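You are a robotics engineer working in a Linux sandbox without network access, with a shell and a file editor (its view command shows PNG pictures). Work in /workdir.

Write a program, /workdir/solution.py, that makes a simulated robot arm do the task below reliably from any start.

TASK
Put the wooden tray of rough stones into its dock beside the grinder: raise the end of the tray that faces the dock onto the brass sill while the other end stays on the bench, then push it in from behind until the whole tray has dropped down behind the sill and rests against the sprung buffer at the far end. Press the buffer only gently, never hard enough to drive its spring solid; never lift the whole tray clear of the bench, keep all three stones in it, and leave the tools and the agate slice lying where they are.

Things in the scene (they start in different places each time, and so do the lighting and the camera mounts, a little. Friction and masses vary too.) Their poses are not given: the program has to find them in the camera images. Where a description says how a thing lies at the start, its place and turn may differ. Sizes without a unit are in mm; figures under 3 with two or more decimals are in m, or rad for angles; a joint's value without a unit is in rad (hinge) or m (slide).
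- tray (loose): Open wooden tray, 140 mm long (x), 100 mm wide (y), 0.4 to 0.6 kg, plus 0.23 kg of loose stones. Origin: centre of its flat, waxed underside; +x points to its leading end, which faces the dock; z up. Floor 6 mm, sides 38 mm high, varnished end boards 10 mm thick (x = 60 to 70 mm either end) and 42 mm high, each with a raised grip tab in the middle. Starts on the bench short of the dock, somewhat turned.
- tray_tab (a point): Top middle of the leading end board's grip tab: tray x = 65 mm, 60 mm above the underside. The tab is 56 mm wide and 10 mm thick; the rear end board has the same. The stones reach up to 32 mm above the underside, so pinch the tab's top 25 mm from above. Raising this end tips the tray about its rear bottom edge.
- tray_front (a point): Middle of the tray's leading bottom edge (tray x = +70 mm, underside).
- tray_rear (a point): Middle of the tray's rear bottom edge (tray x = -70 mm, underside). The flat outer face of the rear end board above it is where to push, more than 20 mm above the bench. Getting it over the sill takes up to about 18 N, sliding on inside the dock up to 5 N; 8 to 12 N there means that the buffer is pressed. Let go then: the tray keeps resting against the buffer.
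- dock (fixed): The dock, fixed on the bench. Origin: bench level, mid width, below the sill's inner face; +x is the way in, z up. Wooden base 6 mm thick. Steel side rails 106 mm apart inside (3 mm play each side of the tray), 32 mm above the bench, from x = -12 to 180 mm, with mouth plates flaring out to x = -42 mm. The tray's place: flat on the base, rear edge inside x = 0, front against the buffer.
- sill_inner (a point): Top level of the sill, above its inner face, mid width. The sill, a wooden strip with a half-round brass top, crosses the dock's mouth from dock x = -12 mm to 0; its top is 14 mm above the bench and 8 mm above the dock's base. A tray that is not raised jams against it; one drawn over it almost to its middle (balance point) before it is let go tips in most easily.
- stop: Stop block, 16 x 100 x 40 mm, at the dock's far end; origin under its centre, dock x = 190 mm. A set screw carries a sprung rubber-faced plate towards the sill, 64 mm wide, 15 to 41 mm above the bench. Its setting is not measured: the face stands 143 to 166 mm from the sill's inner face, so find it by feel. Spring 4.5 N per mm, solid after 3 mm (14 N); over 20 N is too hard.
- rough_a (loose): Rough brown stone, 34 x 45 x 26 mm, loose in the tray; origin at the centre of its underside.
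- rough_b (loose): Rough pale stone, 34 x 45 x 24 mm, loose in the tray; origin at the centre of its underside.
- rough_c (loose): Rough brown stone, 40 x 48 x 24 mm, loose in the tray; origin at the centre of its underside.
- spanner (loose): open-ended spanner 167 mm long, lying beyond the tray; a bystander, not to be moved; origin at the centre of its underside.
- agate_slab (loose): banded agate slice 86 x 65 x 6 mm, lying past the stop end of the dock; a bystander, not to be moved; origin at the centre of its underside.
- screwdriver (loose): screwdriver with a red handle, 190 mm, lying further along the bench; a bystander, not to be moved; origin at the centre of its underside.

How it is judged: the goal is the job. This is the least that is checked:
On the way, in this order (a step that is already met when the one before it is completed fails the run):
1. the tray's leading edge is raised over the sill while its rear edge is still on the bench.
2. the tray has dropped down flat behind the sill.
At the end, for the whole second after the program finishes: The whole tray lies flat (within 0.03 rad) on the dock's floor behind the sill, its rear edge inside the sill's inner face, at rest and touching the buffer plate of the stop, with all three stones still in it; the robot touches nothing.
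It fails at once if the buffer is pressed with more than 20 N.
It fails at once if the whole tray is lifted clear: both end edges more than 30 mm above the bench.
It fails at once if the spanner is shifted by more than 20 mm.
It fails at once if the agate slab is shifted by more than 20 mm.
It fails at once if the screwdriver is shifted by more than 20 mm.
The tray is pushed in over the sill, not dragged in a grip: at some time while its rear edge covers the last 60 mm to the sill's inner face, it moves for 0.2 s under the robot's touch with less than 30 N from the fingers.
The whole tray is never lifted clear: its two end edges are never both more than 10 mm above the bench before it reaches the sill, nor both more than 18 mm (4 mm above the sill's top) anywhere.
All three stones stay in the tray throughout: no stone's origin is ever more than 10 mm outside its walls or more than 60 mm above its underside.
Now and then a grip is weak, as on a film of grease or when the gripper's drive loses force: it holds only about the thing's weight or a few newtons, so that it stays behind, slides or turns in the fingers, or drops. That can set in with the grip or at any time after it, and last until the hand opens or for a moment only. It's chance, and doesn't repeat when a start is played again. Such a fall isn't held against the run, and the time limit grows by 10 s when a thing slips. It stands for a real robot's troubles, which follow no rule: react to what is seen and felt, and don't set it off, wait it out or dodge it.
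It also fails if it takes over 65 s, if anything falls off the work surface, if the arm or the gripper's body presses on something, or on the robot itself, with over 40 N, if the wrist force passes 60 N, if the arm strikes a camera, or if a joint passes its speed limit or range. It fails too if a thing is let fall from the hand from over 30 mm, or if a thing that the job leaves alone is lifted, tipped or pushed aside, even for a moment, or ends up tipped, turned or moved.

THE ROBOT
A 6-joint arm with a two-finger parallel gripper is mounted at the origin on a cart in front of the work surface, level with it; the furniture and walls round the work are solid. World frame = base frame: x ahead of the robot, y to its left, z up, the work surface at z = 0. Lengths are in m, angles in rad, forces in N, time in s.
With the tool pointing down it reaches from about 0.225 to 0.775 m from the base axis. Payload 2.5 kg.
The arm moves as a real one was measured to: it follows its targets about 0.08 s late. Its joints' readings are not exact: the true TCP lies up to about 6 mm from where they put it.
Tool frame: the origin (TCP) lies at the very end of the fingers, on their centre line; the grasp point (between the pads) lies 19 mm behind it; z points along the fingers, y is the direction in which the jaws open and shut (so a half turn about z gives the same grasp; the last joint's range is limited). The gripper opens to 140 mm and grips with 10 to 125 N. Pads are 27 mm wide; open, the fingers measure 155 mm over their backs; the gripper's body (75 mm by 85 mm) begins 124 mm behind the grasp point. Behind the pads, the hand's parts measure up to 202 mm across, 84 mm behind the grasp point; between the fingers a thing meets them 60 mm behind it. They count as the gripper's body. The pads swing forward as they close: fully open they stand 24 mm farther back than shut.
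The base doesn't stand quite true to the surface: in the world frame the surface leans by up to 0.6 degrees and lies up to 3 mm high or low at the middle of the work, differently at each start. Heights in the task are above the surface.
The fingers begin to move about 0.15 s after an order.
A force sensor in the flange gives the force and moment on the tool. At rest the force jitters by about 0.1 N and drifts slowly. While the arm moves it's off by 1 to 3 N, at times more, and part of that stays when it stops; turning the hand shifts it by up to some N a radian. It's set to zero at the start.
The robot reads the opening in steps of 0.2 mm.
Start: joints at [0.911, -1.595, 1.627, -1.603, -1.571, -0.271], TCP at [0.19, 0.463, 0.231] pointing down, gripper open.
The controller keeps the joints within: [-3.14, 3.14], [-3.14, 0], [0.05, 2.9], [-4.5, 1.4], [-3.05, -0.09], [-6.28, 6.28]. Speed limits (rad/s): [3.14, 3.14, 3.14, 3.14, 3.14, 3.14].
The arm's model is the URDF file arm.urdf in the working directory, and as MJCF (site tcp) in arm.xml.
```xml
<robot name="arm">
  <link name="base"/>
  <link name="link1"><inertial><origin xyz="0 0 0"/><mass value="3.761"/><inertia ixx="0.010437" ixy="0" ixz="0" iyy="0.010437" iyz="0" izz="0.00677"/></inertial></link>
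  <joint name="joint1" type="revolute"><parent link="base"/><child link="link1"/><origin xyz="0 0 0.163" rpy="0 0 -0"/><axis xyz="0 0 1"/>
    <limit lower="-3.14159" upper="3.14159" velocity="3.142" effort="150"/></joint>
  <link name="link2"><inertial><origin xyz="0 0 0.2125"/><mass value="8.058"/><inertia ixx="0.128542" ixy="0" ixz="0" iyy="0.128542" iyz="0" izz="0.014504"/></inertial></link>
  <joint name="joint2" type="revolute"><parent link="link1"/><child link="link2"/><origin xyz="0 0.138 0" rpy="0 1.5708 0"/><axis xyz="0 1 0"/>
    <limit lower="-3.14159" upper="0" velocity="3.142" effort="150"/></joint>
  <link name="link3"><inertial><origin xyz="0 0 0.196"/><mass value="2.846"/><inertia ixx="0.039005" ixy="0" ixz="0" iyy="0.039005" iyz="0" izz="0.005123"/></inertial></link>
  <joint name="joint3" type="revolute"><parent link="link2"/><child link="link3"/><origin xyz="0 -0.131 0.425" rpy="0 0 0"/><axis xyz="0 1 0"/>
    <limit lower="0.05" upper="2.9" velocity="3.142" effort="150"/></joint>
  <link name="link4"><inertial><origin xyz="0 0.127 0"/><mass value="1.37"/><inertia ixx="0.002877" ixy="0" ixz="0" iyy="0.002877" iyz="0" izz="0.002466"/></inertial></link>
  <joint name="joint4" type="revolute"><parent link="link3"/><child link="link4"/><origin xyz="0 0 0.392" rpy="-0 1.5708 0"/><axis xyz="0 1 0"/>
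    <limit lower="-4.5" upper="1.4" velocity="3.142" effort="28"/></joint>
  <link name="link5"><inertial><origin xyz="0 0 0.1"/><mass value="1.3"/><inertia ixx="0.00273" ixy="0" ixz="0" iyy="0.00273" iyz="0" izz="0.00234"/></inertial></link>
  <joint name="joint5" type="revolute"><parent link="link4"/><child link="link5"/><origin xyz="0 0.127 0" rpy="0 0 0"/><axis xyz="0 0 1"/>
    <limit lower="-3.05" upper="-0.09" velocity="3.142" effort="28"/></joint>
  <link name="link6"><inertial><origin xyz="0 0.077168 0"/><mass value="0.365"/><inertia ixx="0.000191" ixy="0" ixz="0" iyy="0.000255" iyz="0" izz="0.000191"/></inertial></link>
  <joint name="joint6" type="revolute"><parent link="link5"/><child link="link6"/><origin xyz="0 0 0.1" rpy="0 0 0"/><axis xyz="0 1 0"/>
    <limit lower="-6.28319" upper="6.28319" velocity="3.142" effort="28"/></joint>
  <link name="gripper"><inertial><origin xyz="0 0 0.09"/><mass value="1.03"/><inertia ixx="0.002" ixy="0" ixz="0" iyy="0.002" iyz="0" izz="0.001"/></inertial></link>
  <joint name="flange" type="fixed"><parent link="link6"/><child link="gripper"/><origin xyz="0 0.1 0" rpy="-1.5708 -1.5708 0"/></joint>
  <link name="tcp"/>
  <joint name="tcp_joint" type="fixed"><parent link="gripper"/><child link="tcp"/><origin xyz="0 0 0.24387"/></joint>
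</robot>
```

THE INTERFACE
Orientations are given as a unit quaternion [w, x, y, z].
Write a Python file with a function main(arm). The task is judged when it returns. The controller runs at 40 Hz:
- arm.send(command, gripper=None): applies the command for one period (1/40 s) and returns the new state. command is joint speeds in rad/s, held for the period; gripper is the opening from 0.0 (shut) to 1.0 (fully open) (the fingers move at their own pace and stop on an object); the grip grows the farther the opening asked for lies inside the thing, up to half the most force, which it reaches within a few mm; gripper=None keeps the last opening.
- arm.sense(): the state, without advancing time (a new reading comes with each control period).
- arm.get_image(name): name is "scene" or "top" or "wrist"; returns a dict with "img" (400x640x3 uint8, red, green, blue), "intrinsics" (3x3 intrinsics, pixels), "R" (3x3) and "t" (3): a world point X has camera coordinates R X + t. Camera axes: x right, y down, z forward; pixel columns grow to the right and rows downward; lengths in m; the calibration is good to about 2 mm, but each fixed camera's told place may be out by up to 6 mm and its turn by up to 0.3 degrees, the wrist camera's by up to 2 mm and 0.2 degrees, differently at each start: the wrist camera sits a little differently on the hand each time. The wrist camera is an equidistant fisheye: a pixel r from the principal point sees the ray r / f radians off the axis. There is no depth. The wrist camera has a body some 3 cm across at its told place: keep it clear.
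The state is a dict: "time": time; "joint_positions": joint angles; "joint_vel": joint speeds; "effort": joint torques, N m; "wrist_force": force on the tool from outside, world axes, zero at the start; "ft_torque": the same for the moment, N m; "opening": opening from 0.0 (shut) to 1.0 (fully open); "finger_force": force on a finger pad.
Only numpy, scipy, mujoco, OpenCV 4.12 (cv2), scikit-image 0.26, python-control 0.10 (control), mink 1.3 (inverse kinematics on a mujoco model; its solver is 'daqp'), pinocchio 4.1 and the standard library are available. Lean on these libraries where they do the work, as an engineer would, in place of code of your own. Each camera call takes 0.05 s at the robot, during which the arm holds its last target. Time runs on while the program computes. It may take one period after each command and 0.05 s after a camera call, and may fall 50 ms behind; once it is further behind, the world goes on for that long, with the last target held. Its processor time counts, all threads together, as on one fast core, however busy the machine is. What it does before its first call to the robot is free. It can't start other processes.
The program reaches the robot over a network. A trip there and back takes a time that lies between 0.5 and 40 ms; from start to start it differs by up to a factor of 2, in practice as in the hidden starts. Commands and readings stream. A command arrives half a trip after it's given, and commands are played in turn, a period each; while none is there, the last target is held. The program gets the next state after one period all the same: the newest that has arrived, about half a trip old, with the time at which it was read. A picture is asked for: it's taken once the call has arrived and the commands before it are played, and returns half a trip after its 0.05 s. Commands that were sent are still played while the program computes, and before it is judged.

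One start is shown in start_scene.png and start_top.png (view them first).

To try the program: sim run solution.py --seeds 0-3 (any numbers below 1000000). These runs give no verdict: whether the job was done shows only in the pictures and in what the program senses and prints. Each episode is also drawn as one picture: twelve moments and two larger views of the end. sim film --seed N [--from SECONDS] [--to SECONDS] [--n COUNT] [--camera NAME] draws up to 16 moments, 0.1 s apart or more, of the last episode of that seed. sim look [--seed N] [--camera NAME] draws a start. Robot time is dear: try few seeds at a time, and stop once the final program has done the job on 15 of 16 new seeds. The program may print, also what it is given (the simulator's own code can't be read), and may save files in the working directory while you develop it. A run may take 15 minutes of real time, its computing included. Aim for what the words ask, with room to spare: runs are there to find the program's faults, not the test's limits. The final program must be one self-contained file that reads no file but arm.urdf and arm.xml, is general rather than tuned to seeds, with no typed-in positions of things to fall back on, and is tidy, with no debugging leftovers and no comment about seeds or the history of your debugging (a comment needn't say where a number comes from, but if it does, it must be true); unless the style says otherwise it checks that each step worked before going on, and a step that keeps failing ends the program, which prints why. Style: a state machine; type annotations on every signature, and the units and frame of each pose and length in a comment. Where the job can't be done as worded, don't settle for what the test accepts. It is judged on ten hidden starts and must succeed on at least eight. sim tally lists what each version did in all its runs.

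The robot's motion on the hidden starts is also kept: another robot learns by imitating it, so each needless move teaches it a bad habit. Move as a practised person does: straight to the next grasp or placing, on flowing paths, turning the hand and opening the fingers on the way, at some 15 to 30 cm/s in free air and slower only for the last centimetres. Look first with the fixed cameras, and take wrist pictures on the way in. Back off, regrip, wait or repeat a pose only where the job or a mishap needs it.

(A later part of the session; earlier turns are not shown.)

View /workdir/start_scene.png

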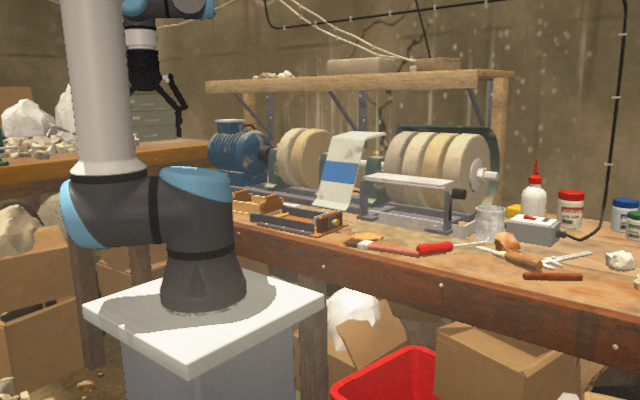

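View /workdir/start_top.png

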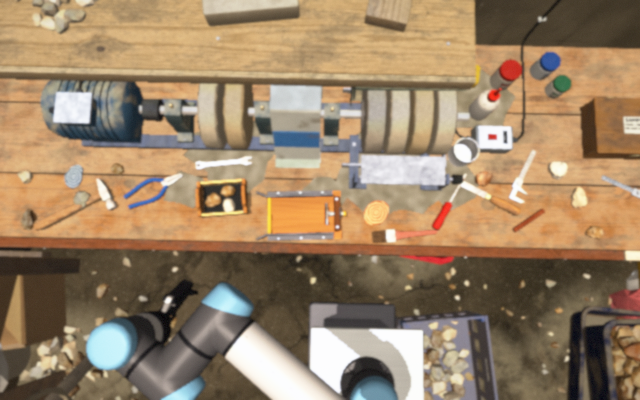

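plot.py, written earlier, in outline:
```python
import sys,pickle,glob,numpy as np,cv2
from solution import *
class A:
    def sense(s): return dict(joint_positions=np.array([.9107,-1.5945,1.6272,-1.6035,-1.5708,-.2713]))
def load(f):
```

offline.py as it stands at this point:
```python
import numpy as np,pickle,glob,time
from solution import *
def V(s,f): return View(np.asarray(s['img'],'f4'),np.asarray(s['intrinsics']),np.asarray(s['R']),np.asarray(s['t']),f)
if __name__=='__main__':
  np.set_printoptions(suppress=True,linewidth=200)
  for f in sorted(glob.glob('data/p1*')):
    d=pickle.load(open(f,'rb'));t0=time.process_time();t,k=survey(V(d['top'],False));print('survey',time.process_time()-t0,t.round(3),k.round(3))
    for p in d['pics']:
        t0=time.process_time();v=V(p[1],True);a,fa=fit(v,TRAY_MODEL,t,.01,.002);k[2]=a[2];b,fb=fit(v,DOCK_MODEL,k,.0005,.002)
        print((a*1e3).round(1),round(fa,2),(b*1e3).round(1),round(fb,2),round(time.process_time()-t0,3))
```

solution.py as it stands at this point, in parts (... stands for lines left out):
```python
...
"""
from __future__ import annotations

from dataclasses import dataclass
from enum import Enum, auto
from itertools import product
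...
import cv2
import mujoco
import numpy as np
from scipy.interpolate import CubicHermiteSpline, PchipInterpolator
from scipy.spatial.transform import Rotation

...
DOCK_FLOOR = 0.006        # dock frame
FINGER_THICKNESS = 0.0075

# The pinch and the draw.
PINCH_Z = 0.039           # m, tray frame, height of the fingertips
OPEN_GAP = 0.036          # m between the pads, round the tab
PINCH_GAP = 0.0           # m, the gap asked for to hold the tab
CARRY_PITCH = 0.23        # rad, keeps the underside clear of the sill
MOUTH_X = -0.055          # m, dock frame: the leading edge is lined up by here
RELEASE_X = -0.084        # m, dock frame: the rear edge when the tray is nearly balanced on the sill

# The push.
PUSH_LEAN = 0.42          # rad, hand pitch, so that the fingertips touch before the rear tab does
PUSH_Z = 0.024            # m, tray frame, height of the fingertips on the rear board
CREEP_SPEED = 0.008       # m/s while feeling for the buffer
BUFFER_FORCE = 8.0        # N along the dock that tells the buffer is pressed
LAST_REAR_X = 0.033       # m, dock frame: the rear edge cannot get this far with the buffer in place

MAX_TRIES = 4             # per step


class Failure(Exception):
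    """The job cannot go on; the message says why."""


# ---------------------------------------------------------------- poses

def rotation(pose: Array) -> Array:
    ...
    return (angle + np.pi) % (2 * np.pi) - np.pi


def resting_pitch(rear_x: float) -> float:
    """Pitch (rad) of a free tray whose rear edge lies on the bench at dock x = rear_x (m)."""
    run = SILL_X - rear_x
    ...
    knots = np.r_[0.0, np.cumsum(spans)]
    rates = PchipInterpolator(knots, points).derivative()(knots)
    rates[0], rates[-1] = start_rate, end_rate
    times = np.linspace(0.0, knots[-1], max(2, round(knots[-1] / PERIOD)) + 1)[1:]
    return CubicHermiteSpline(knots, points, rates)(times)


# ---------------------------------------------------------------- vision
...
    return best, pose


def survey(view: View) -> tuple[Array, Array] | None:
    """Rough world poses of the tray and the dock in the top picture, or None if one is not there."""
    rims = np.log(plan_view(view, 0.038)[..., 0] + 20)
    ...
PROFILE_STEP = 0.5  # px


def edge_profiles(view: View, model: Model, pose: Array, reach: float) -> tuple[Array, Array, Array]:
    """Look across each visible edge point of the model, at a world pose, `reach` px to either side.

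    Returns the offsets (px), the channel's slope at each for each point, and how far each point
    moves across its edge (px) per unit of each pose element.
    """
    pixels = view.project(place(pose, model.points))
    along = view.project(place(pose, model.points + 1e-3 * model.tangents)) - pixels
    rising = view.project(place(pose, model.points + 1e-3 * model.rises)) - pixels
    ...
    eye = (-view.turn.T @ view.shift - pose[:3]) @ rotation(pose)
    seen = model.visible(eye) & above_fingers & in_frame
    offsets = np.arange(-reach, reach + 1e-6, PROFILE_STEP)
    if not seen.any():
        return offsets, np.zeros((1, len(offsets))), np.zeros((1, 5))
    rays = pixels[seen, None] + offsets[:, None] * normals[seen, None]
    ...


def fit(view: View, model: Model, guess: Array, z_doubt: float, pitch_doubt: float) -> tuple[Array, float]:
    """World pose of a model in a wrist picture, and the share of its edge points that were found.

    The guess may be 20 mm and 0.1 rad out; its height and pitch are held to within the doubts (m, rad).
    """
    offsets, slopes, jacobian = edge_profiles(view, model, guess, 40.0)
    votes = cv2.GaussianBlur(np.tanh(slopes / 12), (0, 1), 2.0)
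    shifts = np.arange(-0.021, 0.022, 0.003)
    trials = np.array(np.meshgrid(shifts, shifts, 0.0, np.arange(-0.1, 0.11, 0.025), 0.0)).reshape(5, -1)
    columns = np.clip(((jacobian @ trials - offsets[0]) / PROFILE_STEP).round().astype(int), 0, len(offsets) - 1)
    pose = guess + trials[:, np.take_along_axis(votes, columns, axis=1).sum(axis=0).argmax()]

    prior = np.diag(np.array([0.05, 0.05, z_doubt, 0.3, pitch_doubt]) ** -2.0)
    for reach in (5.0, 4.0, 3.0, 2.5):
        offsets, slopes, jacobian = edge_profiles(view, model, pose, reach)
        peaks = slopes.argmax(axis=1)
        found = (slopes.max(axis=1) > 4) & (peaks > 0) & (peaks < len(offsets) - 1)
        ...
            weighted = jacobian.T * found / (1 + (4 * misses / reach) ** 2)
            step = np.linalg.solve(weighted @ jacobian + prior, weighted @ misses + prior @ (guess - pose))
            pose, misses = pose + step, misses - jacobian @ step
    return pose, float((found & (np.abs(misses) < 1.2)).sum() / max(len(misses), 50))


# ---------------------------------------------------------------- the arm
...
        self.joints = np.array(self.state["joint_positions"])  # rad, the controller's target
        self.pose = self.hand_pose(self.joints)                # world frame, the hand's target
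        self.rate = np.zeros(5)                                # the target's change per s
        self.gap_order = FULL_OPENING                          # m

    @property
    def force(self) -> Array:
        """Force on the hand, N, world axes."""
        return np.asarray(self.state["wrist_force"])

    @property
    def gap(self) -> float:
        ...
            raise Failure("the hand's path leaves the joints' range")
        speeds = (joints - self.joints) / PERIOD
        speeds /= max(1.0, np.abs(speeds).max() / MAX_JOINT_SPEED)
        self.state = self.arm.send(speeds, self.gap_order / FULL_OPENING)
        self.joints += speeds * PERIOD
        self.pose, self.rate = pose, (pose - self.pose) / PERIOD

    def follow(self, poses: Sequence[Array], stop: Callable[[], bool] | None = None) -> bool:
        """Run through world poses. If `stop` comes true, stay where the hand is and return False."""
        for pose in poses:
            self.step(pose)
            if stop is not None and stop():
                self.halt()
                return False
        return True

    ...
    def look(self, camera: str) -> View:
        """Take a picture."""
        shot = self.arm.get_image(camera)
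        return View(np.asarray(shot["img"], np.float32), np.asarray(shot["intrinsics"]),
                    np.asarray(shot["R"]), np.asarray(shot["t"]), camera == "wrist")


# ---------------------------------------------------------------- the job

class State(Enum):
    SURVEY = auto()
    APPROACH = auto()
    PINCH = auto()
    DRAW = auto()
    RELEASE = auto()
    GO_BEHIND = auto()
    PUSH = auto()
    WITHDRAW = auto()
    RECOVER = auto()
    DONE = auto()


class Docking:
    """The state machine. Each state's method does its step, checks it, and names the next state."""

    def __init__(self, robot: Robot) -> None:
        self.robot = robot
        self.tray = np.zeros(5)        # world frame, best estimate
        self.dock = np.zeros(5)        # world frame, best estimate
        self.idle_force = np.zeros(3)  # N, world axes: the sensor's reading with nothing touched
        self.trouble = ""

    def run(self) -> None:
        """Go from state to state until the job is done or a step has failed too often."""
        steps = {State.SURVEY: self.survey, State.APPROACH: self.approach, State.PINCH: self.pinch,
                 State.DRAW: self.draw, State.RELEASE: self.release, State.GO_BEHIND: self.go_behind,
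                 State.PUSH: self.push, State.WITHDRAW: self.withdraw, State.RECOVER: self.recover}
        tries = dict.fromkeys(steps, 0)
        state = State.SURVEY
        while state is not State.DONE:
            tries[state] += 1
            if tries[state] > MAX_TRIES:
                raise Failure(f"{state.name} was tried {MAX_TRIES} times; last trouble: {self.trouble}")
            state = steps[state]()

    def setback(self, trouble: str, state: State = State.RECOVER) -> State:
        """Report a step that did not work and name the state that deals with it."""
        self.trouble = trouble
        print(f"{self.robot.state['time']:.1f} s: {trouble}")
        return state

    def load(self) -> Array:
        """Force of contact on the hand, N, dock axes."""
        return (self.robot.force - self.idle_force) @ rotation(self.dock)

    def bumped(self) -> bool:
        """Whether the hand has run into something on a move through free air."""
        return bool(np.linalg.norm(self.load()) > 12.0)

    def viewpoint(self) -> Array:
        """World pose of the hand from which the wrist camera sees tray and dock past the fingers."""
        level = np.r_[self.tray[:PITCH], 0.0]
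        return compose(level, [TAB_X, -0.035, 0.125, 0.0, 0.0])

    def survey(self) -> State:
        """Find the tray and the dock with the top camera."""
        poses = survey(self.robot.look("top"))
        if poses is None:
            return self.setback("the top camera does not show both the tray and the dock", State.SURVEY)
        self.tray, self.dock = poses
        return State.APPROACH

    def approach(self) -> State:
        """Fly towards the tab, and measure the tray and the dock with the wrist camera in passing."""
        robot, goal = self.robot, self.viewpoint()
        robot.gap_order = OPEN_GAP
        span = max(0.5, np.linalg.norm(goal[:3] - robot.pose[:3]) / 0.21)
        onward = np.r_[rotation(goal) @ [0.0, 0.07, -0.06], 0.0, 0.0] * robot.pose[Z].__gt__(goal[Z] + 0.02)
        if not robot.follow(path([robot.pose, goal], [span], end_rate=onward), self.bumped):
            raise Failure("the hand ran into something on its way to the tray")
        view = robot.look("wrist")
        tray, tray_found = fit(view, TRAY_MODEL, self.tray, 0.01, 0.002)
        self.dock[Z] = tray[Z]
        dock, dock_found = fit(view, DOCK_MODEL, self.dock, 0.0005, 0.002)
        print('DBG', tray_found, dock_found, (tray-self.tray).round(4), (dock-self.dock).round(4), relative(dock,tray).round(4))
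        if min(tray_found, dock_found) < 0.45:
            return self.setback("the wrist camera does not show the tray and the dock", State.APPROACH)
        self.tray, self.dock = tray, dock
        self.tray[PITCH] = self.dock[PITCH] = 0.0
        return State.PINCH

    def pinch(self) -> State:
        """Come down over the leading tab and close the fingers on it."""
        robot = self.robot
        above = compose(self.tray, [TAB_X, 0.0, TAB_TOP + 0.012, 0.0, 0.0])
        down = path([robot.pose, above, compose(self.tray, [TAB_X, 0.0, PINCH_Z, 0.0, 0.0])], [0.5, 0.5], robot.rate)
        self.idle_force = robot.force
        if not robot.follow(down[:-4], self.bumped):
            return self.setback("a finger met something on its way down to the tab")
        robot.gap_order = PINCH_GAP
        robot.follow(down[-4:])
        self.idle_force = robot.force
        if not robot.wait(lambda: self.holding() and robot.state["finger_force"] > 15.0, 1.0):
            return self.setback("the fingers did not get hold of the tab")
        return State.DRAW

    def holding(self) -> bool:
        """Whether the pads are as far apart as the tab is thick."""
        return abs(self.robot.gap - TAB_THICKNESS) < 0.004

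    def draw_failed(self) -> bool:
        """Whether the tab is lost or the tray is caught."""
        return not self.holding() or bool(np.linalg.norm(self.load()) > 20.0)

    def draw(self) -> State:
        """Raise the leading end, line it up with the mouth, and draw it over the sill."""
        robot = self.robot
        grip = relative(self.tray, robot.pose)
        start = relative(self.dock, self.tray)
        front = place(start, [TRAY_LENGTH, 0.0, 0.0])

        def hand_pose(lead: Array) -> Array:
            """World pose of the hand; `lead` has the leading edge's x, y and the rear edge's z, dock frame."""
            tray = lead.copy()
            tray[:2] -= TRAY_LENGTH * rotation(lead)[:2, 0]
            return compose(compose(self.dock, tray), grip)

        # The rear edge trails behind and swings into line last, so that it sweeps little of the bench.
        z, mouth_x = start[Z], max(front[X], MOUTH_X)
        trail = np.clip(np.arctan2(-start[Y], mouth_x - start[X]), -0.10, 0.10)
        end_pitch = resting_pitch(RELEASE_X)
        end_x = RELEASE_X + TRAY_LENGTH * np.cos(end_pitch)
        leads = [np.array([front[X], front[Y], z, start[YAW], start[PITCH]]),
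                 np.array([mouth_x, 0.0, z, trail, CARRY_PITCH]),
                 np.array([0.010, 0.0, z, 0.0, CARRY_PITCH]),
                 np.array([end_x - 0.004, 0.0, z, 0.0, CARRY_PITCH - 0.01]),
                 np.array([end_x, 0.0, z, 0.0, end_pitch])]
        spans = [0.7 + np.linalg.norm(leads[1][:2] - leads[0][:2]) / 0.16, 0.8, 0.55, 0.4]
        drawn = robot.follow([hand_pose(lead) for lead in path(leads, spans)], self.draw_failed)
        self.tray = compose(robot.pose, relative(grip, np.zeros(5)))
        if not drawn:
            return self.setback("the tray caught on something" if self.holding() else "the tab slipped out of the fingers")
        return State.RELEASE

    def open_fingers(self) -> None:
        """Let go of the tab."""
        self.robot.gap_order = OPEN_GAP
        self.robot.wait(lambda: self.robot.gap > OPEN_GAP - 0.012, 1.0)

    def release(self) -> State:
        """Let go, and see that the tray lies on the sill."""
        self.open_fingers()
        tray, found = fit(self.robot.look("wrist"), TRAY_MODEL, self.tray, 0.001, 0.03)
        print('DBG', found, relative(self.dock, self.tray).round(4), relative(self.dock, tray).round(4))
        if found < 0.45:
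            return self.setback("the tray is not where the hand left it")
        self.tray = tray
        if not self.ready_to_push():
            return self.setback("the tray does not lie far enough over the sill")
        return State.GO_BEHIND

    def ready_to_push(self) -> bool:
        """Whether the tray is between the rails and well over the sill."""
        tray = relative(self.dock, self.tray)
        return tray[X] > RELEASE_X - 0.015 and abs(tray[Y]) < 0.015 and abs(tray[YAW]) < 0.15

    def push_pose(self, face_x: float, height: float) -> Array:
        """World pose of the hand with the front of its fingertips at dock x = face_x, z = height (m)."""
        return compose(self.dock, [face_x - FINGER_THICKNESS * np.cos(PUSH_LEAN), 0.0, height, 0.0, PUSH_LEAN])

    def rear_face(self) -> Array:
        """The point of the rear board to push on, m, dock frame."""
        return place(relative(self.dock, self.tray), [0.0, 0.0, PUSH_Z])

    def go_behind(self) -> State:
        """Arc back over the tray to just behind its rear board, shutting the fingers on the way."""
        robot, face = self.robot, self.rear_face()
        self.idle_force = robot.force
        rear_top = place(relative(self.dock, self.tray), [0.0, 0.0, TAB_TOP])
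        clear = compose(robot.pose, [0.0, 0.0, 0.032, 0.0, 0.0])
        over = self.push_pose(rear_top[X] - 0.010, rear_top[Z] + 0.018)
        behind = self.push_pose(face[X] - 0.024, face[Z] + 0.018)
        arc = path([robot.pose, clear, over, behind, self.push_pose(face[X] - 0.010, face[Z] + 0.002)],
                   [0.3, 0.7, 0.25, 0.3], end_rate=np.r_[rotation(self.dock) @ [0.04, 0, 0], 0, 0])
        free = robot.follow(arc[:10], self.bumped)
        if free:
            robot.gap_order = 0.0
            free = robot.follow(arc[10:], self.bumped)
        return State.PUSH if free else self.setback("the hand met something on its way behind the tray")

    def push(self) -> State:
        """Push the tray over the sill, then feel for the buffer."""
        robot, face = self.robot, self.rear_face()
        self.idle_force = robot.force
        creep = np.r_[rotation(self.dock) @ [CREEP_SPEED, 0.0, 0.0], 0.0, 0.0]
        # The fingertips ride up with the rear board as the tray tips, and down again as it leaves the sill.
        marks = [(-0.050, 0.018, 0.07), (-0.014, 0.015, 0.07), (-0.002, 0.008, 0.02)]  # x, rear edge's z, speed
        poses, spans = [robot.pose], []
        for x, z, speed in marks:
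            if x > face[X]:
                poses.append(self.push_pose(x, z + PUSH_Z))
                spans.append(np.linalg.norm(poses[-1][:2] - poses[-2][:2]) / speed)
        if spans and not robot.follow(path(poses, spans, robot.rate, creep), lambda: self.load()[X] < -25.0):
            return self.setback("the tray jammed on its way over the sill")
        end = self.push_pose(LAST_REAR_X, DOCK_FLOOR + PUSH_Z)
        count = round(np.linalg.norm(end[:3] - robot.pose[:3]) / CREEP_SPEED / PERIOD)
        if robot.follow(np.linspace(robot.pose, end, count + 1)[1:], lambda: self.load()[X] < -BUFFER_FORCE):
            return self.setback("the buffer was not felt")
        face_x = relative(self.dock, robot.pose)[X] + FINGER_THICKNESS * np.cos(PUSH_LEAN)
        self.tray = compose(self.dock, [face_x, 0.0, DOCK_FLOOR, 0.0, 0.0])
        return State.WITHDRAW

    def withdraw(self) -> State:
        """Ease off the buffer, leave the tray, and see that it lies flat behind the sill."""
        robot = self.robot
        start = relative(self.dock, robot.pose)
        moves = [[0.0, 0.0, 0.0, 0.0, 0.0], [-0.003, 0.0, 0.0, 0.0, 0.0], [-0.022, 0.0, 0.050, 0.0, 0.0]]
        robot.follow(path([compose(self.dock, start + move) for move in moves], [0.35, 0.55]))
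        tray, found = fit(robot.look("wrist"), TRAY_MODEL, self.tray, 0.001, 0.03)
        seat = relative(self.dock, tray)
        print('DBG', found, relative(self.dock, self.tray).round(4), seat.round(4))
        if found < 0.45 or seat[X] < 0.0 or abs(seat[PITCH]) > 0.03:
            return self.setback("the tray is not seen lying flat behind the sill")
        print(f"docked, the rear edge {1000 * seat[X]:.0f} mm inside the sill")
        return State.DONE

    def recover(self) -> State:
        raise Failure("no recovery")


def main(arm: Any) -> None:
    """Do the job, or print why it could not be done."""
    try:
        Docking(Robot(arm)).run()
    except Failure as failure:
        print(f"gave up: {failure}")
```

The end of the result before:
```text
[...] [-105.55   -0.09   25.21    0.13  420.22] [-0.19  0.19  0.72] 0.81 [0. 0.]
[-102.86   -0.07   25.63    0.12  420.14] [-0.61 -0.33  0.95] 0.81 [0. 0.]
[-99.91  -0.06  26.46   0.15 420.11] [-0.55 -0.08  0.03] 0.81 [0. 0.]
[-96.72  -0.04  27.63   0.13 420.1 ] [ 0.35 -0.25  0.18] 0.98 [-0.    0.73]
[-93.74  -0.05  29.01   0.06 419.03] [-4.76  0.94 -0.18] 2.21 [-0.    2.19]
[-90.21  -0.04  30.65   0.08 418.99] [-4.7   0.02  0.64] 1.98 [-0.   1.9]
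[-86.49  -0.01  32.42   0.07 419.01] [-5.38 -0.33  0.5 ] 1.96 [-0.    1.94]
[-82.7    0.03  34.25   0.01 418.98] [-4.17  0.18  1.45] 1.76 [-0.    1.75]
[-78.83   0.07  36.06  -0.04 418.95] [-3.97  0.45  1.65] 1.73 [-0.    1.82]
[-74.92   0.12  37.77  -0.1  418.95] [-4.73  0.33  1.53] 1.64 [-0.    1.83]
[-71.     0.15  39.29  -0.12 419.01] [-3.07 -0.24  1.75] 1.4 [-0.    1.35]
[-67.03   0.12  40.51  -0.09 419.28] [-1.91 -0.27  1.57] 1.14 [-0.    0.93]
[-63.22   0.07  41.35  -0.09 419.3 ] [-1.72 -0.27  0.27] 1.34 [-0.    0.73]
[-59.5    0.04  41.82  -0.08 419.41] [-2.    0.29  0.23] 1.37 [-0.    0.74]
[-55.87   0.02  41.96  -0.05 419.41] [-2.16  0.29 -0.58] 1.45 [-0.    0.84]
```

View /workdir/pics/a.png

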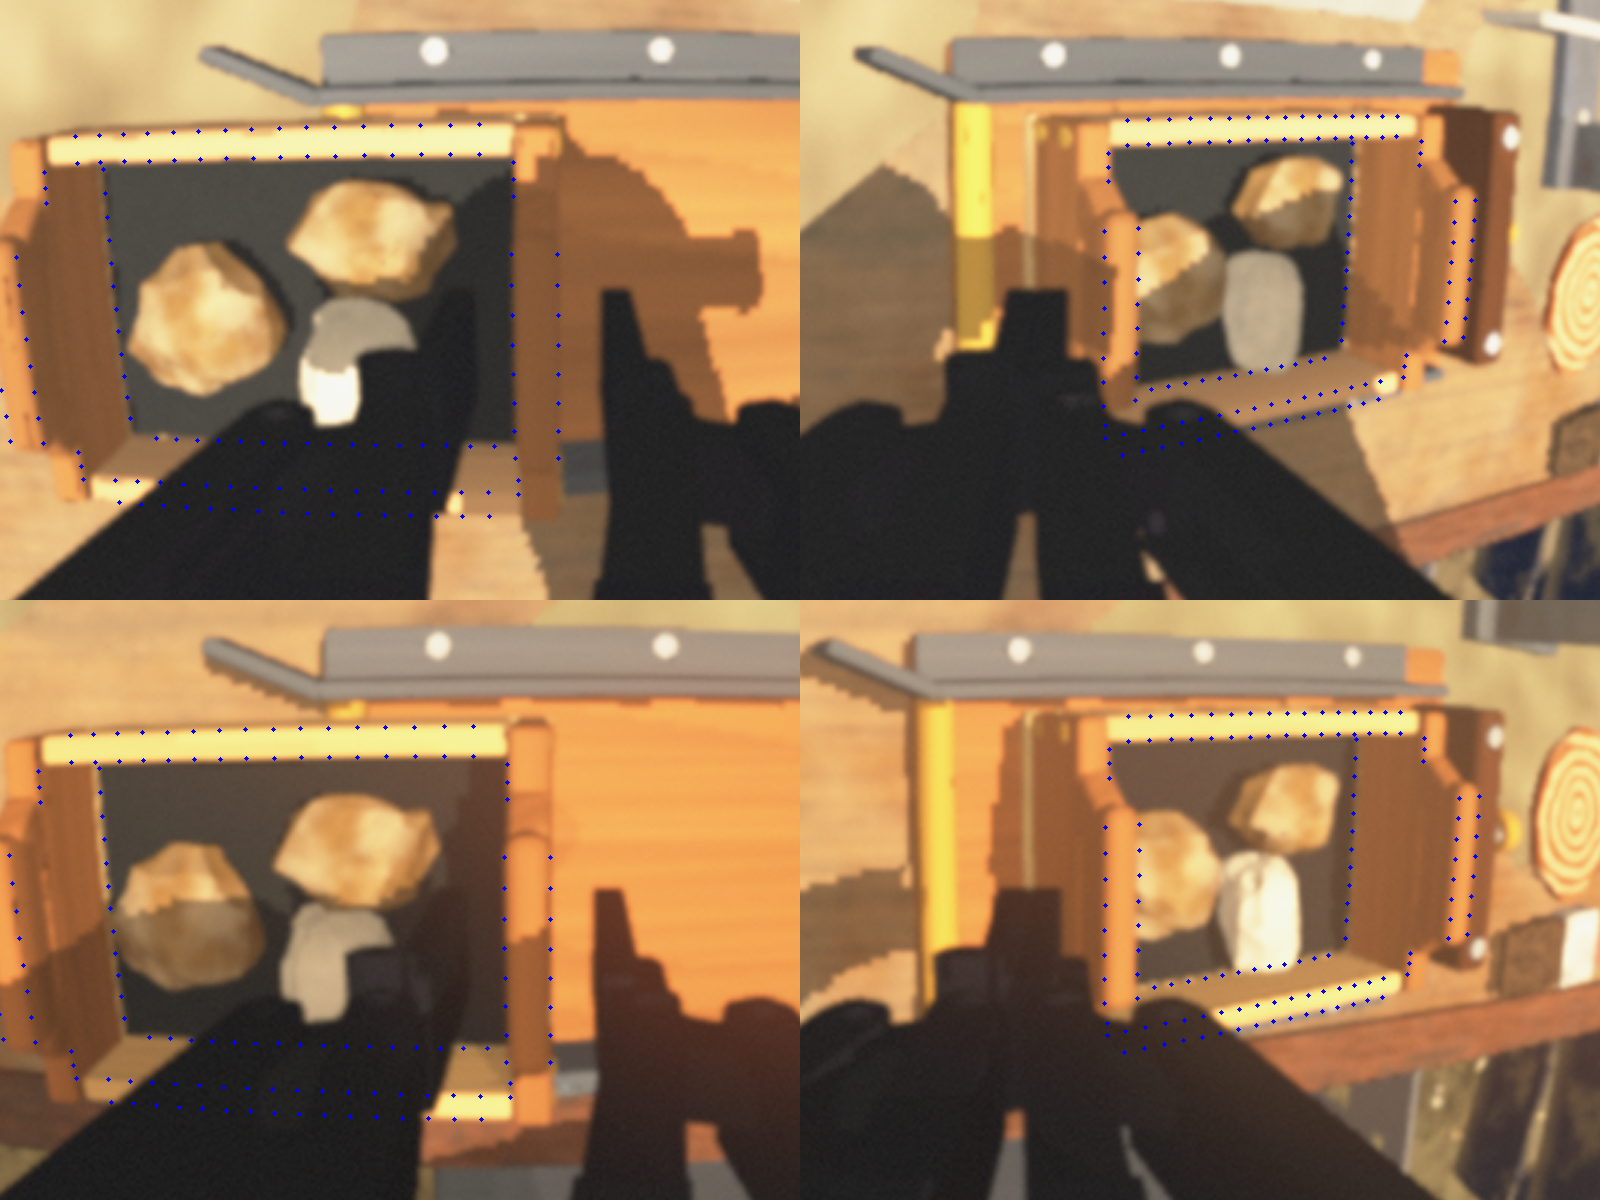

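```bash
cd /workdir; python - <<'E'
s=open('solution.py').read()
def rep(a,b):
    global s
    assert s.count(a)==1,(s.count(a),a); s=s.replace(a,b)
rep("from dataclasses import","from collections import deque\nfrom dataclasses import")
rep("import CubicHermiteSpline, Pchip","import BPoly, CubicHermiteSpline, Pchip")
a=s.index("# The pinch and the draw.");b=s.index("class Failure")
s=s[:a]+'''# The pinch and the draw.
PINCH_Z = 0.039           # m, tray frame, height of the fingertips
OPEN_GAP = 0.036          # m between the pads, round the tab
PINCH_SPEED = 0.07        # m/s at which the gap closes on the tab
FIRM_GRIP = 30.0          # N on a pad; a sound grip gives about twice that
CARRY_PITCH = 0.23        # rad, keeps the underside clear of the sill
MOUTH_X = -0.055          # m, dock frame: the leading edge is lined up by here, short of the mouth plates
SQUARE_X = 0.010          # m, dock frame: the tray is square to the rails once its leading edge is here
RELEASE_X = -0.083        # m, dock frame: the rear edge when the tray is nearly balanced on the sill

# The push.
PUSH_LEAN = 0.42          # rad, hand pitch, so that the fingertips touch before the rear tab does
PUSH_Z = 0.024            # m, tray frame, height of the fingertips on the rear board
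CREEP_SPEED = 0.010       # m/s while feeling for the buffer
BUFFER_FORCE = 7.5        # N along the dock which, while it climbs, tells that the buffer is pressed
MOST_FORCE = 12.0         # N along the dock at which the push on the buffer ends in any case
LAST_REAR_X = 0.036       # m, dock frame: the rear edge cannot get this far with the buffer in place

WELL_SEEN = 0.4           # least share of a model's edge points that a fit has to find
MAX_TRIES = 5             # per state


'''+s[b:]
a=s.index("def resting_pitch");b=s.index("def path(")
s=s[:a]+'''def at_rest(tray: Array) -> Array:
    """A tray pose in the dock frame, with the height and pitch that a free tray takes up there."""
    run = SILL_X - tray[X]
    if run > TRAY_LENGTH:             # flat on the bench
        z, pitch = 0.0, 0.0
    elif run > TRAY_LENGTH / 2:       # on the sill, the rear edge on the bench
        z, pitch = 0.0, np.arctan2(SILL_TOP, run)
    elif run > SILL_X / 2:            # on the sill, the leading edge on the dock's floor
        pitch = np.arctan2(DOCK_FLOOR - SILL_TOP, TRAY_LENGTH - run)
        z = SILL_TOP - run * np.tan(pitch)
    else:                             # flat in the dock
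        z, pitch = DOCK_FLOOR, 0.0
    return np.array([tray[X], tray[Y], z, tray[YAW], pitch])


def ticks(span: float) -> Array:
    """The times (s) of the control periods of a move that takes `span` s."""
    return np.linspace(0.0, span, max(2, round(span / PERIOD)) + 1)[1:]


'''+s[b:]
rep('''    times = np.linspace(0.0, knots[-1], max(2, round(knots[-1] / PERIOD)) + 1)[1:]
    return CubicHermiteSpline(knots, points, rates)(times)
''','''    return CubicHermiteSpline(knots, points, rates)(ticks(knots[-1]))


def arc(controls: Sequence[Array], span: float, end_rate: Array | float = 0.0) -> Array:
    """One pose per period on a Bezier curve that starts from rest and takes `span` s."""
    lead_in = controls[-1] - end_rate * span / (len(controls) + 1)
    points = np.array([controls[0], *controls[:-1], lead_in, controls[-1]])
    return BPoly(points[:, None], [0.0, span])(ticks(span))
''')
a=s.index("def edge_profiles");b=s.index("    pixels = view.project(place(pose, model.points))")
s=s[:a]+'''def edge_profiles(view: View, model: Model, pose: Array, reach: float) -> tuple[Array, Array, Array, Array]:
    """Look across each edge point of the model, at a world pose, `reach` px to either side.

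    Returns the offsets (px), the channel's slope at each for each point (zero if it is out of sight),
    how far each point moves across its edge (px) per unit of each pose element, and which are in sight.
    """
'''+s[b:]
a=s.index("    if not seen.any():");b=s.index("def fit(")
s=s[:a]+'''    rays = pixels[:, None] + offsets[:, None] * normals[:, None]
    step = view.sample(rays + 0.8 * normals[:, None]) - view.sample(rays - 0.8 * normals[:, None])
    return offsets, np.einsum("ijk,ik->ij", step, model.channels) * seen[:, None] / 1.6, jacobian, seen


'''+s[b:]
rep('''    """World pose of a model in a wrist picture, and the share of its edge points that were found.

''','''    """World pose of a model in a wrist picture, and the share of its edge points that were found.

    The share is that of the lengthwise or of the crosswise edges, whichever is less.
''')
rep('''    offsets, slopes, jacobian = edge_profiles(view, model, guess, 40.0)
    votes = cv2.GaussianBlur(np.tanh(slopes / 12), (0, 1), 2.0)
''','''    offsets, slopes, jacobian, seen = edge_profiles(view, model, guess, 40.0)
    votes = cv2.GaussianBlur(np.tanh(slopes / 12), (0, 1), 2.0)[seen]
''')
rep('''    columns = np.clip(((jacobian @ trials - offsets[0]) / PROFILE_STEP).round().astype(int), 0, len(offsets) - 1)
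''','''    columns = ((jacobian[seen] @ trials - offsets[0]) / PROFILE_STEP).round().astype(int)
    columns = np.clip(columns, 0, len(offsets) - 1)
''')
rep("offsets, slopes, jacobian = edge_profiles(view, model, pose","offsets, slopes, jacobian, seen = edge_profiles(view, model, pose")
rep('''    return pose, float((found & (np.abs(misses) < 1.2)).sum() / max(len(misses), 50))
''','''    found &= np.abs(misses) < 1.5
    lengthwise = np.abs(model.tangents[:, X]) > 0.5
    return pose, min(found[group].sum() / max(seen[group].sum(), 10) for group in (lengthwise, ~lengthwise))
''')
rep('''        self.gap_order = FULL_OPENING                          # m

    @property
    def force(self) -> Array:
        """Force on the hand, N, world axes."""
        return np.asarray(self.state["wrist_force"])
''','''        self.gap_order = FULL_OPENING                          # m, the gap now asked of the fingers
        self.gap_goal, self.gap_speed = FULL_OPENING, np.inf   # m, m/s: where that order is heading
        self.forces = deque([np.asarray(self.state["wrist_force"])] * 10, maxlen=10)  # N, world, newest last

    @property
    def steady_force(self) -> Array:
        """The force reading over the last 0.15 s, N, world axes."""
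        return np.median(np.array(self.forces)[-6:], axis=0)

    def bumped(self) -> bool:
        """Whether the force has jumped; its slow shift as the hand turns does not count."""
        return bool(np.linalg.norm(self.forces[-1] - self.forces[0]) > 12.0)

    def move_fingers(self, gap: float, speed: float = np.inf) -> None:
        """Have the pads head for `gap` (m) at no more than `speed` (m/s) during the coming periods."""
        self.gap_goal, self.gap_speed = gap, speed
''')
rep('''        self.state = self.arm.send(speeds, self.gap_order / FULL_OPENING)
''','''        self.gap_order += np.clip(self.gap_goal - self.gap_order, -self.gap_speed * PERIOD, self.gap_speed * PERIOD)
        self.state = self.arm.send(speeds, float(np.clip(self.gap_order / FULL_OPENING, 0.0, 1.0)))
        self.forces.append(np.asarray(self.state["wrist_force"]))
''')
rep('''If `stop` comes true, stay where the hand is and return False."""
        for pose in poses:
            self.step(pose)
            if stop is not None and stop():
                self.halt()
''','''If `stop` comes true, halt and return False."""
        for pose in poses:
            self.step(pose)
            if stop is not None and stop():
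                self.halt()
''')
rep('''        return View(np.asarray(shot["img"]''','''        self.state = self.arm.sense()
        return View(np.asarray(shot["img"]''')
a=s.index("class State(Enum)");b=s.index("def main(")
s=s[:a]+'''class State(Enum):
    SURVEY = auto()
    APPROACH = auto()
    PINCH = auto()
    DRAW = auto()
    RELEASE = auto()
    GO_BEHIND = auto()
    PUSH = auto()
    WITHDRAW = auto()
    RECOVER = auto()
    DONE = auto()


class Docking:
    """The state machine. Each state's method does its step, checks it, and names the next state."""

    def __init__(self, robot: Robot) -> None:
        self.robot = robot
        self.dock = np.zeros(5)        # world frame, best estimate
        self.tray = np.zeros(5)        # DOCK frame, best estimate
        self.grip = np.zeros(5)        # tray frame: the hand's pose while it holds the tab
        self.idle_force = np.zeros(3)  # N, world axes: the reading that a step's loads are measured from
        self.trouble = ""

    def run(self) -> None:
        """Go from state to state until the job is done or a step has failed too often."""
        steps = {State.SURVEY: self.survey, State.APPROACH: self.approach, State.PINCH: self.pinch,
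                 State.DRAW: self.draw, State.RELEASE: self.release, State.GO_BEHIND: self.go_behind,
                 State.PUSH: self.push, State.WITHDRAW: self.withdraw, State.RECOVER: self.recover}
        tries = dict.fromkeys(steps, 0)
        state = State.SURVEY
        while state is not State.DONE:
            tries[state] += 1
            if tries[state] > MAX_TRIES:
                raise Failure(f"{state.name} was tried {MAX_TRIES} times; last trouble: {self.trouble}")
            state = steps[state]()

    def setback(self, trouble: str, state: State = State.RECOVER) -> State:
        """Report a step that did not work and name the state that deals with it."""
        self.trouble = trouble
        print(f"{self.robot.state['time']:.1f} s: {trouble}")
        return state

    # -- what is felt and seen

    def load(self, age: int = 0) -> Array:
        """Force of contact on the hand `age` periods ago, N, dock axes."""
        return (self.robot.forces[-1 - age] - self.idle_force) @ rotation(self.dock)

    def tab_between_pads(self) -> bool:
        """Whether the pads are about as far apart as the tab is thick."""
        return abs(self.robot.gap - TAB_THICKNESS) < 0.006

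    def holding(self) -> bool:
        """Whether the tab is in a firm grip."""
        return self.tab_between_pads() and self.robot.state["finger_force"] > FIRM_GRIP

    def draw_failed(self) -> bool:
        """Whether the grip has given way or the tray has caught on something."""
        return not self.holding() or bool(np.linalg.norm(self.load()) > 16.0)

    def on_buffer(self) -> bool:
        """Whether the push is climbing as on a spring; friction sets in with one step and then stays."""
        now, before, earlier = (-self.load(age)[X] for age in (0, 3, 6))
        return now > MOST_FORCE or (now > BUFFER_FORCE and min(now - before, before - earlier) > 0.7)

    def see_tray(self, view: View, guess: Array) -> tuple[Array, float]:
        """The tray's pose in a wrist picture, near a guess (both dock frame), and how well it was seen."""
        tray, share = fit(view, TRAY_MODEL, compose(self.dock, guess), 0.002, 0.04)
        return relative(self.dock, tray), share

    def ready_to_push(self) -> bool:
        """Whether the tray is between the rails and well over the sill."""
        return self.tray[X] > RELEASE_X - 0.015 and abs(self.tray[Y]) < 0.015 and abs(self.tray[YAW]) < 0.15

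    # -- where the hand goes (all world poses)

    def on_tray(self, tray: Array, hand: Array | Sequence[float]) -> Array:
        """For a tray pose in the dock frame and a hand pose in the tray frame."""
        return compose(compose(self.dock, tray), hand)

    def viewpoint(self) -> Array:
        """Above and beside the leading tab, where the wrist camera sees tray and dock past the fingers."""
        return self.on_tray(self.tray * [1, 1, 0, 1, 0], [TAB_X, -0.035, 0.125, 0.0, 0.0])

    def push_pose(self, face_x: float, height: float) -> Array:
        """Leaning back, with the front of the shut fingertips at dock x = face_x, z = height (m)."""
        return compose(self.dock, [face_x - FINGER_THICKNESS * np.cos(PUSH_LEAN), 0.0, height, 0.0, PUSH_LEAN])

    def inwards(self, speed: float) -> Array:
        """The rate of a world pose that moves into the dock at `speed` (m/s)."""
        return np.r_[speed * rotation(self.dock)[:, X], 0.0, 0.0]

    # -- the states

    def survey(self) -> State:
        """Find the tray and the dock with the top camera."""
        poses = find_tray_and_dock(self.robot.look("top"))
        if poses is None:
            return self.setback("the top camera does not show both the tray and the dock", State.SURVEY)
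        tray, self.dock = poses
        self.tray = relative(self.dock, tray)
        return State.APPROACH

    def approach(self) -> State:
        """Fly towards the tab, and measure the tray and the dock with the wrist camera in passing."""
        robot, goal = self.robot, self.viewpoint()
        robot.move_fingers(OPEN_GAP)
        distance = np.linalg.norm(goal[:3] - robot.pose[:3])
        if distance > 0.001:
            onward = np.r_[rotation(goal) @ [0.0, 0.06, -0.05], 0.0, 0.0]
            if not robot.follow(path([robot.pose, goal], [max(0.6, distance / 0.21)], 0.0, onward), robot.bumped):
                raise Failure("the hand ran into something on its way to the tray")
        view = robot.look("wrist")
        tray, tray_share = fit(view, TRAY_MODEL, compose(self.dock, self.tray), 0.01, 0.002)
        dock, dock_share = fit(view, DOCK_MODEL, np.r_[self.dock[:Z], tray[Z], self.dock[YAW:]], 0.0005, 0.002)
        print('DBG approach', round(tray_share,2), round(dock_share,2), dock.round(3), relative(dock,tray).round(4))
        if min(tray_share, dock_share) < WELL_SEEN:
            robot.rate = np.zeros(5)
            return self.setback("the wrist camera does not show the tray and the dock", State.APPROACH)
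        tray[PITCH] = dock[PITCH] = 0.0
        self.dock, self.tray = dock, relative(dock, tray)
        return State.PINCH

    def pinch(self) -> State:
        """Come down over the leading tab and close the fingers on it."""
        robot = self.robot
        self.grip = np.array([TAB_X, 0.0, PINCH_Z, 0.0, 0.0])
        above = self.on_tray(self.tray, [TAB_X, 0.0, TAB_TOP + 0.012, 0.0, 0.0])
        span = max(0.5, np.linalg.norm(above[:3] - robot.pose[:3]) / 0.14)
        down = path([robot.pose, above, self.on_tray(self.tray, self.grip)], [span, 0.55], robot.rate)
        if not robot.follow(down[:-10], robot.bumped):
            return self.setback("a finger met something on its way down to the tab")
        robot.move_fingers(0.0, PINCH_SPEED)
        if not robot.follow(down[-10:], robot.bumped):
            return self.setback("a finger met something beside the tab")
        self.idle_force = robot.steady_force
        if not robot.wait(self.holding, 1.0):
            return self.setback("the fingers did not get a firm hold of the tab")
        return State.DRAW

    def plan_draw(self) -> tuple[Array, Array]:
        """Tray poses (dock frame), one per period: up to the mouth, and from there over the sill."""
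        start = self.tray
        front = place(start, [TRAY_LENGTH, 0.0, 0.0])
        mouth_x = max(front[X] - 0.004, MOUTH_X) if abs(front[Y]) < 0.012 else MOUTH_X
        end_x = RELEASE_X + TRAY_LENGTH * np.cos(CARRY_PITCH)
        # The rear edge trails behind and swings into line last, so that it sweeps little of the bench.
        most_trail = np.interp(mouth_x, [MOUTH_X, SQUARE_X], [0.10, 0.0])
        trail = np.clip(np.arctan2(-start[Y], mouth_x - start[X]), -most_trail, most_trail)
        # These are poses of the tray, but with the x and y of its leading edge.
        marks = [np.r_[front[:Z], start[Z:]], np.array([mouth_x, 0.0, start[Z], trail, CARRY_PITCH])]
        spans = [0.7 + np.linalg.norm(marks[1][:Z] - front[:Z]) / 0.16]
        if mouth_x < SQUARE_X - 0.015:
            marks.append(np.array([SQUARE_X, 0.0, start[Z], 0.0, CARRY_PITCH]))
            spans.append((SQUARE_X - mouth_x) / 0.08)
        marks.append(np.array([end_x, 0.0, start[Z], 0.0, CARRY_PITCH - 0.02]))
        spans.append(0.65)
        trays = path(marks, spans)
        for tray in trays:
            tray[:Z] -= TRAY_LENGTH * rotation(tray)[:Z, X]
        return tuple(np.split(trays, [round(spans[0] / PERIOD)]))

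    def carry(self, trays: Array, stop: Callable[[], bool]) -> bool:
        """Take the held tray through poses in the dock frame; False if `stop` came true on the way."""
        arrived = self.robot.follow([self.on_tray(tray, self.grip) for tray in trays], stop)
        self.tray = compose(relative(self.dock, self.robot.pose), -self.grip)
        return arrived

    def draw(self) -> State:
        """Raise the leading end, line it up with the mouth, and draw it over the sill."""
        to_mouth, over_sill = self.plan_draw()
        if self.carry(to_mouth, self.draw_failed):
            seen, share = self.see_tray(self.robot.look("wrist"), self.tray)
            slip = seen - self.tray
            print('DBG mouth', round(share,2), slip.round(4))
            front_slip = slip[Y] + TRAY_LENGTH * slip[YAW]
            if share < WELL_SEEN or abs(front_slip) > 0.004 or abs(slip[YAW]) > 0.05 or slip[PITCH] < -0.06:
                return self.setback("the tray has shifted in the fingers")
            if self.carry(over_sill, self.draw_failed):
                return State.RELEASE
        return self.setback("the tray caught on something" if self.holding() else "the grip on the tab gave way")

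    def set_down(self) -> None:
        """Lower the held end until it is borne from below, and open the fingers."""
        robot, lowest = self.robot, self.tray.copy()
        lowest[PITCH] = at_rest(lowest)[PITCH] - 0.02
        span = (self.tray[PITCH] - lowest[PITCH]) / 0.15
        self.idle_force = robot.steady_force
        if span > 0.2:
            self.carry(np.linspace(self.tray, lowest, len(ticks(span))),
                       lambda: self.load()[Z] > 2.5 or not self.tab_between_pads())
        robot.move_fingers(OPEN_GAP)
        if not robot.wait(lambda: robot.gap > OPEN_GAP - 0.012, 1.5):
            raise Failure("the fingers do not open")

    def release(self) -> State:
        """Set the tray on the sill, and see that it stays there."""
        self.set_down()
        seen, share = self.see_tray(self.robot.look("wrist"), at_rest(self.tray))
        print('DBG release', round(share,2), self.tray.round(4), seen.round(4))
        if share < WELL_SEEN:
            return self.setback("the tray is not where the hand left it")
        self.tray = at_rest(seen)
        if not self.ready_to_push():
            return self.setback("the tray does not lie far enough over the sill")
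        return State.GO_BEHIND

    def go_behind(self) -> State:
        """Arc back over the tray to just behind its rear board, shutting the fingers on the way."""
        robot, face = self.robot, place(self.tray, [0.0, 0.0, PUSH_Z])
        clear = compose(robot.pose, [0.0, 0.0, 0.0, 0.0, 0.0])
        clear[:3] += rotation(robot.pose)[:, Z] * max(0.0, 0.135 - relative(self.dock, robot.pose)[Z])
        poses = arc([robot.pose, clear, self.push_pose(face[X] - 0.025, 0.130),
                     self.push_pose(face[X] - 0.050, face[Z] + 0.004),
                     self.push_pose(face[X] - 0.008, face[Z] + 0.002)], 1.5, self.inwards(0.04))
        if robot.follow(poses[:14], robot.bumped):
            robot.move_fingers(0.0)
            if robot.follow(poses[14:], robot.bumped):
                return State.PUSH
        return self.setback("the hand met something on its way behind the tray")

    def push(self) -> State:
        """Push the tray over the sill, then feel for the buffer."""
        robot, face = self.robot, place(self.tray, [0.0, 0.0, PUSH_Z])
        self.idle_force = robot.steady_force
        # The fingertips ride up with the rear board as the tray tips, and down again as it leaves the sill.
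        poses, spans = [robot.pose], []
        for x, rear_z, speed in ((-0.050, 0.018, 0.07), (-0.014, 0.015, 0.07), (-0.002, 0.008, 0.025)):
            if x > face[X]:
                poses.append(self.push_pose(x, rear_z + PUSH_Z))
                spans.append(np.linalg.norm(poses[-1][:Z] - poses[-2][:Z]) / speed)
        over = not spans or robot.follow(path(poses, spans, robot.rate, self.inwards(CREEP_SPEED)),
                                         lambda: self.load()[X] < -24.0)
        pressed = over and self.feel_for_buffer()
        face_x = relative(self.dock, robot.pose)[X] + FINGER_THICKNESS * np.cos(PUSH_LEAN)
        self.tray = at_rest(np.array([face_x, 0.0, 0.0, 0.0, 0.0]))
        if not pressed:
            return self.setback("the buffer was not felt" if over else "the tray jammed on its way over the sill")
        return State.WITHDRAW

    def feel_for_buffer(self) -> bool:
        """Creep on until the buffer is pressed, and stop without recoil so that it does not fling the tray back."""
        robot, end = self.robot, self.push_pose(LAST_REAR_X, DOCK_FLOOR + PUSH_Z)
        span = np.linalg.norm(end[:3] - robot.pose[:3]) / CREEP_SPEED
        for pose in np.linspace(robot.pose, end, len(ticks(span)) + 1)[1:]:
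            robot.step(pose)
            if self.on_buffer():
                return True
        return False

    def withdraw(self) -> State:
        """Ease off the buffer, leave the tray, and see that it lies flat behind the sill."""
        robot = self.robot
        start = relative(self.dock, robot.pose)
        moves = [[0.0, 0.0, 0.0, 0.0, 0.0], [-0.004, 0.0, 0.0, 0.0, 0.0], [-0.025, 0.0, 0.050, 0.0, 0.0]]
        robot.follow(path([compose(self.dock, start + move) for move in moves], [0.5, 0.5]))
        view = robot.look("wrist")
        seen, share = self.see_tray(view, self.tray)
        print('DBG end', round(share,2), self.tray.round(4), seen.round(4))
        if share < WELL_SEEN or seen[X] < SILL_X + 0.002 or abs(seen[PITCH]) > 0.035:
            return self.setback("the tray is not seen lying flat behind the sill")
        print(f"{robot.state['time']:.1f} s: the tray lies in the dock against the buffer")
        return State.DONE

    def recover(self) -> State:
        """Let go, get clear, find the tray again and carry on from where it lies."""
        robot = self.robot
        if self.tab_between_pads():
            self.set_down()
        self.tray = at_rest(self.tray)
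        rise = max(0.0, 0.105 - relative(self.dock, robot.pose)[Z])
        clear, goal = compose(robot.pose, [0.0, 0.0, rise, 0.0, 0.0]), self.viewpoint()
        spans = [0.1 + rise / 0.15, 0.2 + np.linalg.norm(goal[:3] - clear[:3]) / 0.2]
        leaving, rest = np.split(path([robot.pose, clear, goal], spans), [round(spans[0] / PERIOD)])
        robot.follow(leaving)
        robot.move_fingers(OPEN_GAP)
        robot.follow(rest)
        robot.rate = np.zeros(5)

        view, best, best_share = robot.look("wrist"), self.tray, 0.0
        offsets = product((0.0, -0.03, 0.03, -0.06), (0.0, -0.03, 0.03, -0.06, 0.06), (0.0, -0.18, 0.18))
        for dx, dy, turn in sorted(offsets, key=lambda o: np.hypot(np.hypot(o[0], o[1]), 0.15 * o[2])):
            seen, share = self.see_tray(view, at_rest(self.tray + [dx, dy, 0.0, turn, 0.0]))
            if share > best_share:
                best, best_share = seen, share
            if share > 0.75:
                break
        print('DBG recover', round(best_share,2), self.tray.round(4), best.round(4))
        if best_share < WELL_SEEN:
            return self.setback("the tray was not found again")
        self.tray = at_rest(best)
        if self.ready_to_push():
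            return State.GO_BEHIND
        if best[PITCH] < 0.05:  # against the sill rather than on it
            self.tray[PITCH] = 0.0
        return State.PINCH


'''+s[b:]
rep("def survey(view: View)","def find_tray_and_dock(view: View)")
rep("""        clear = compose(robot.pose, [0.0, 0.0, 0.0, 0.0, 0.0])
        clear[:3] += rotation(robot.pose)[:, Z] * max(0.0, 0.135 - relative(self.dock, robot.pose)[Z])
""","""        clear = compose(robot.pose, [0.0, 0.0, max(0.0, 0.135 - relative(self.dock, robot.pose)[Z]), 0.0, 0.0])
""")
open('solution.py','w').write(s)
E
sed -i 's/t,k=survey(/t,k=find_tray_and_dock(/' offline.py
cat > arccheck.py <<'E'
from plot import *
np.set_printoptions(suppress=True,linewidth=200,precision=1)
D=Docking(R);D.tray=at_rest(np.array([-.084,0,0,0,0]));R.pose=D.on_tray(D.tray,[TAB_X,0,PINCH_Z,0,0])
P=[];R.follow=lambda p,s=None:(P.extend(p),True)[1];D.go_behind();P=np.array(P)
for i,p in enumerate(P):
    if i%2==0: print(i,relative(D.tray,p)[[0,2,4]]*1e3,p[[0,2]]*1e3,round(np.linalg.norm(p[:3]-P[max(i-1,0),:3])*40,2))
E
python arccheck.py; OMP_NUM_THREADS=1 python offline.py
```

```text
survey 0.2551546870000001 [ 0.5    0.51   0.    -1.571  0.   ] [ 0.522  0.295  0.    -1.466  0.   ]
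[  497.6   509.8     6.7 -1583.7    -0.6] 1.0 [  518.5   302.8     7.4 -1521.2     0.6] 0.97 0.023
[  498.1   510.4     7.7 -1582.5    -1. ] 0.85 [  519.9   303.8     8.5 -1522.3     0.8] 1.0 0.02
[  498.    510.6     7.7 -1585.3    -1. ] 0.95 [  520.1   303.9     8.5 -1521.7     0.9] 0.96 0.021
[  498.2   510.6     7.3 -1587.8    -1.1] 0.93 [  520.1   303.8     8.2 -1521.5     0.9] 0.96 0.019
[  496.7   514.6     1.3 -1578.9    -0.2] 0.78 [  521.3   302.5     1.7 -1523.3     0.6] 0.55 0.019
survey 0.24701381799999989 [ 0.52   0.478  0.    -1.78   0.   ] [ 0.51   0.26   0.    -1.571  0.   ]
[  520.    481.9     1.3 -1755.4    -0.7] 0.94 [  507.5   274.7     2.  -1567.      0.7] 0.99 0.019
[  521.2   482.2     3.1 -1752.4    -0.9] 0.77 [  509.4   274.      3.6 -1569.3     0.7] 0.5 0.018
[  521.4   482.5     1.2 -1757.6    -0.9] 0.66 [  509.7   276.8     2.2 -1568.1     1.3] 0.57 0.018
[  521.1   482.6     1.3 -1753.7    -0.9] 0.79 [  509.8   276.7     2.3 -1569.8     1.3] 0.57 0.018
[  520.9   482.2     3.8 -1757.3    -0.6] 0.86 [  509.9   276.8     4.1 -1565.5     0.1] 0.59 0.017
survey 0.24662504399999996 [ 0.512  0.5    0.    -1.676  0.   ] [ 0.452  0.265  0.    -1.466  0.   ]
[  512.1   495.8     2.3 -1626.2    -0.3] 0.81 [  458.1   251.8     2.9 -1504.5     0.6] 0.96 0.023
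[  514.    496.8     3.  -1626.5    -0.5] 0.86 [  458.8   253.9     3.5 -1500.6     0.6] 0.5 0.025
[  514.1   497.      2.5 -1624.8    -0.6] 0.95 [  459.3   254.3     3.3 -1501.5     1. ] 0.5 0.02
[  513.9   496.9     2.4 -1623.5    -0.5] 0.94 [  459.5   254.3     3.2 -1503.      0.9] 0.5 0.022
[  513.7   496.9     3.5 -1627.4    -0.3] 0.98 [  461.8   254.      3.7 -1507.4     0.3] 0.47 0.016
survey 0.25255215600000014 [ 0.48   0.508  0.    -1.361  0.   ] [ 0.475  0.275  0.    -1.571  0.   ]
[  479.7   505.4     2.8 -1393.3    -0.1] 0.91 [  464.6   283.3     3.4 -1563.9     0.7] 1.0 0.021
[  480.2   507.1     3.2 -1393.2     0.2] 0.84 [  465.3   284.6     3.5 -1561.1     0.4] 1.0 0.02
[  479.1   507.4     3.5 -1391.3    -0.5] 0.89 [  465.4   284.9     3.7 -1558.5     0.4] 0.95 0.018
[  479.1   507.4     3.3 -1392.3    -0.5] 0.84 [  465.5   284.9     3.5 -1559.3     0.3] 1.0 0.019
[  478.6   507.3     4.8 -1389.     -0.1] 0.92 [  465.9   285.      4.9 -1557.2     0.1] 0.5 0.016
Traceback (most recent call last):
  File "/workdir/arccheck.py", line 1, in <module>
    from plot import *
  File "/workdir/plot.py", line 5, in <module>
    R=Robot(A())
  File "/workdir/solution.py", line 343, in __init__
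    self.forces = deque([np.asarray(self.state["wrist_force"])] * 10, maxlen=10)  # N, world, newest last
                                    ~~~~~~~~~~^^^^^^^^^^^^^^^
KeyError: 'wrist_force'
```

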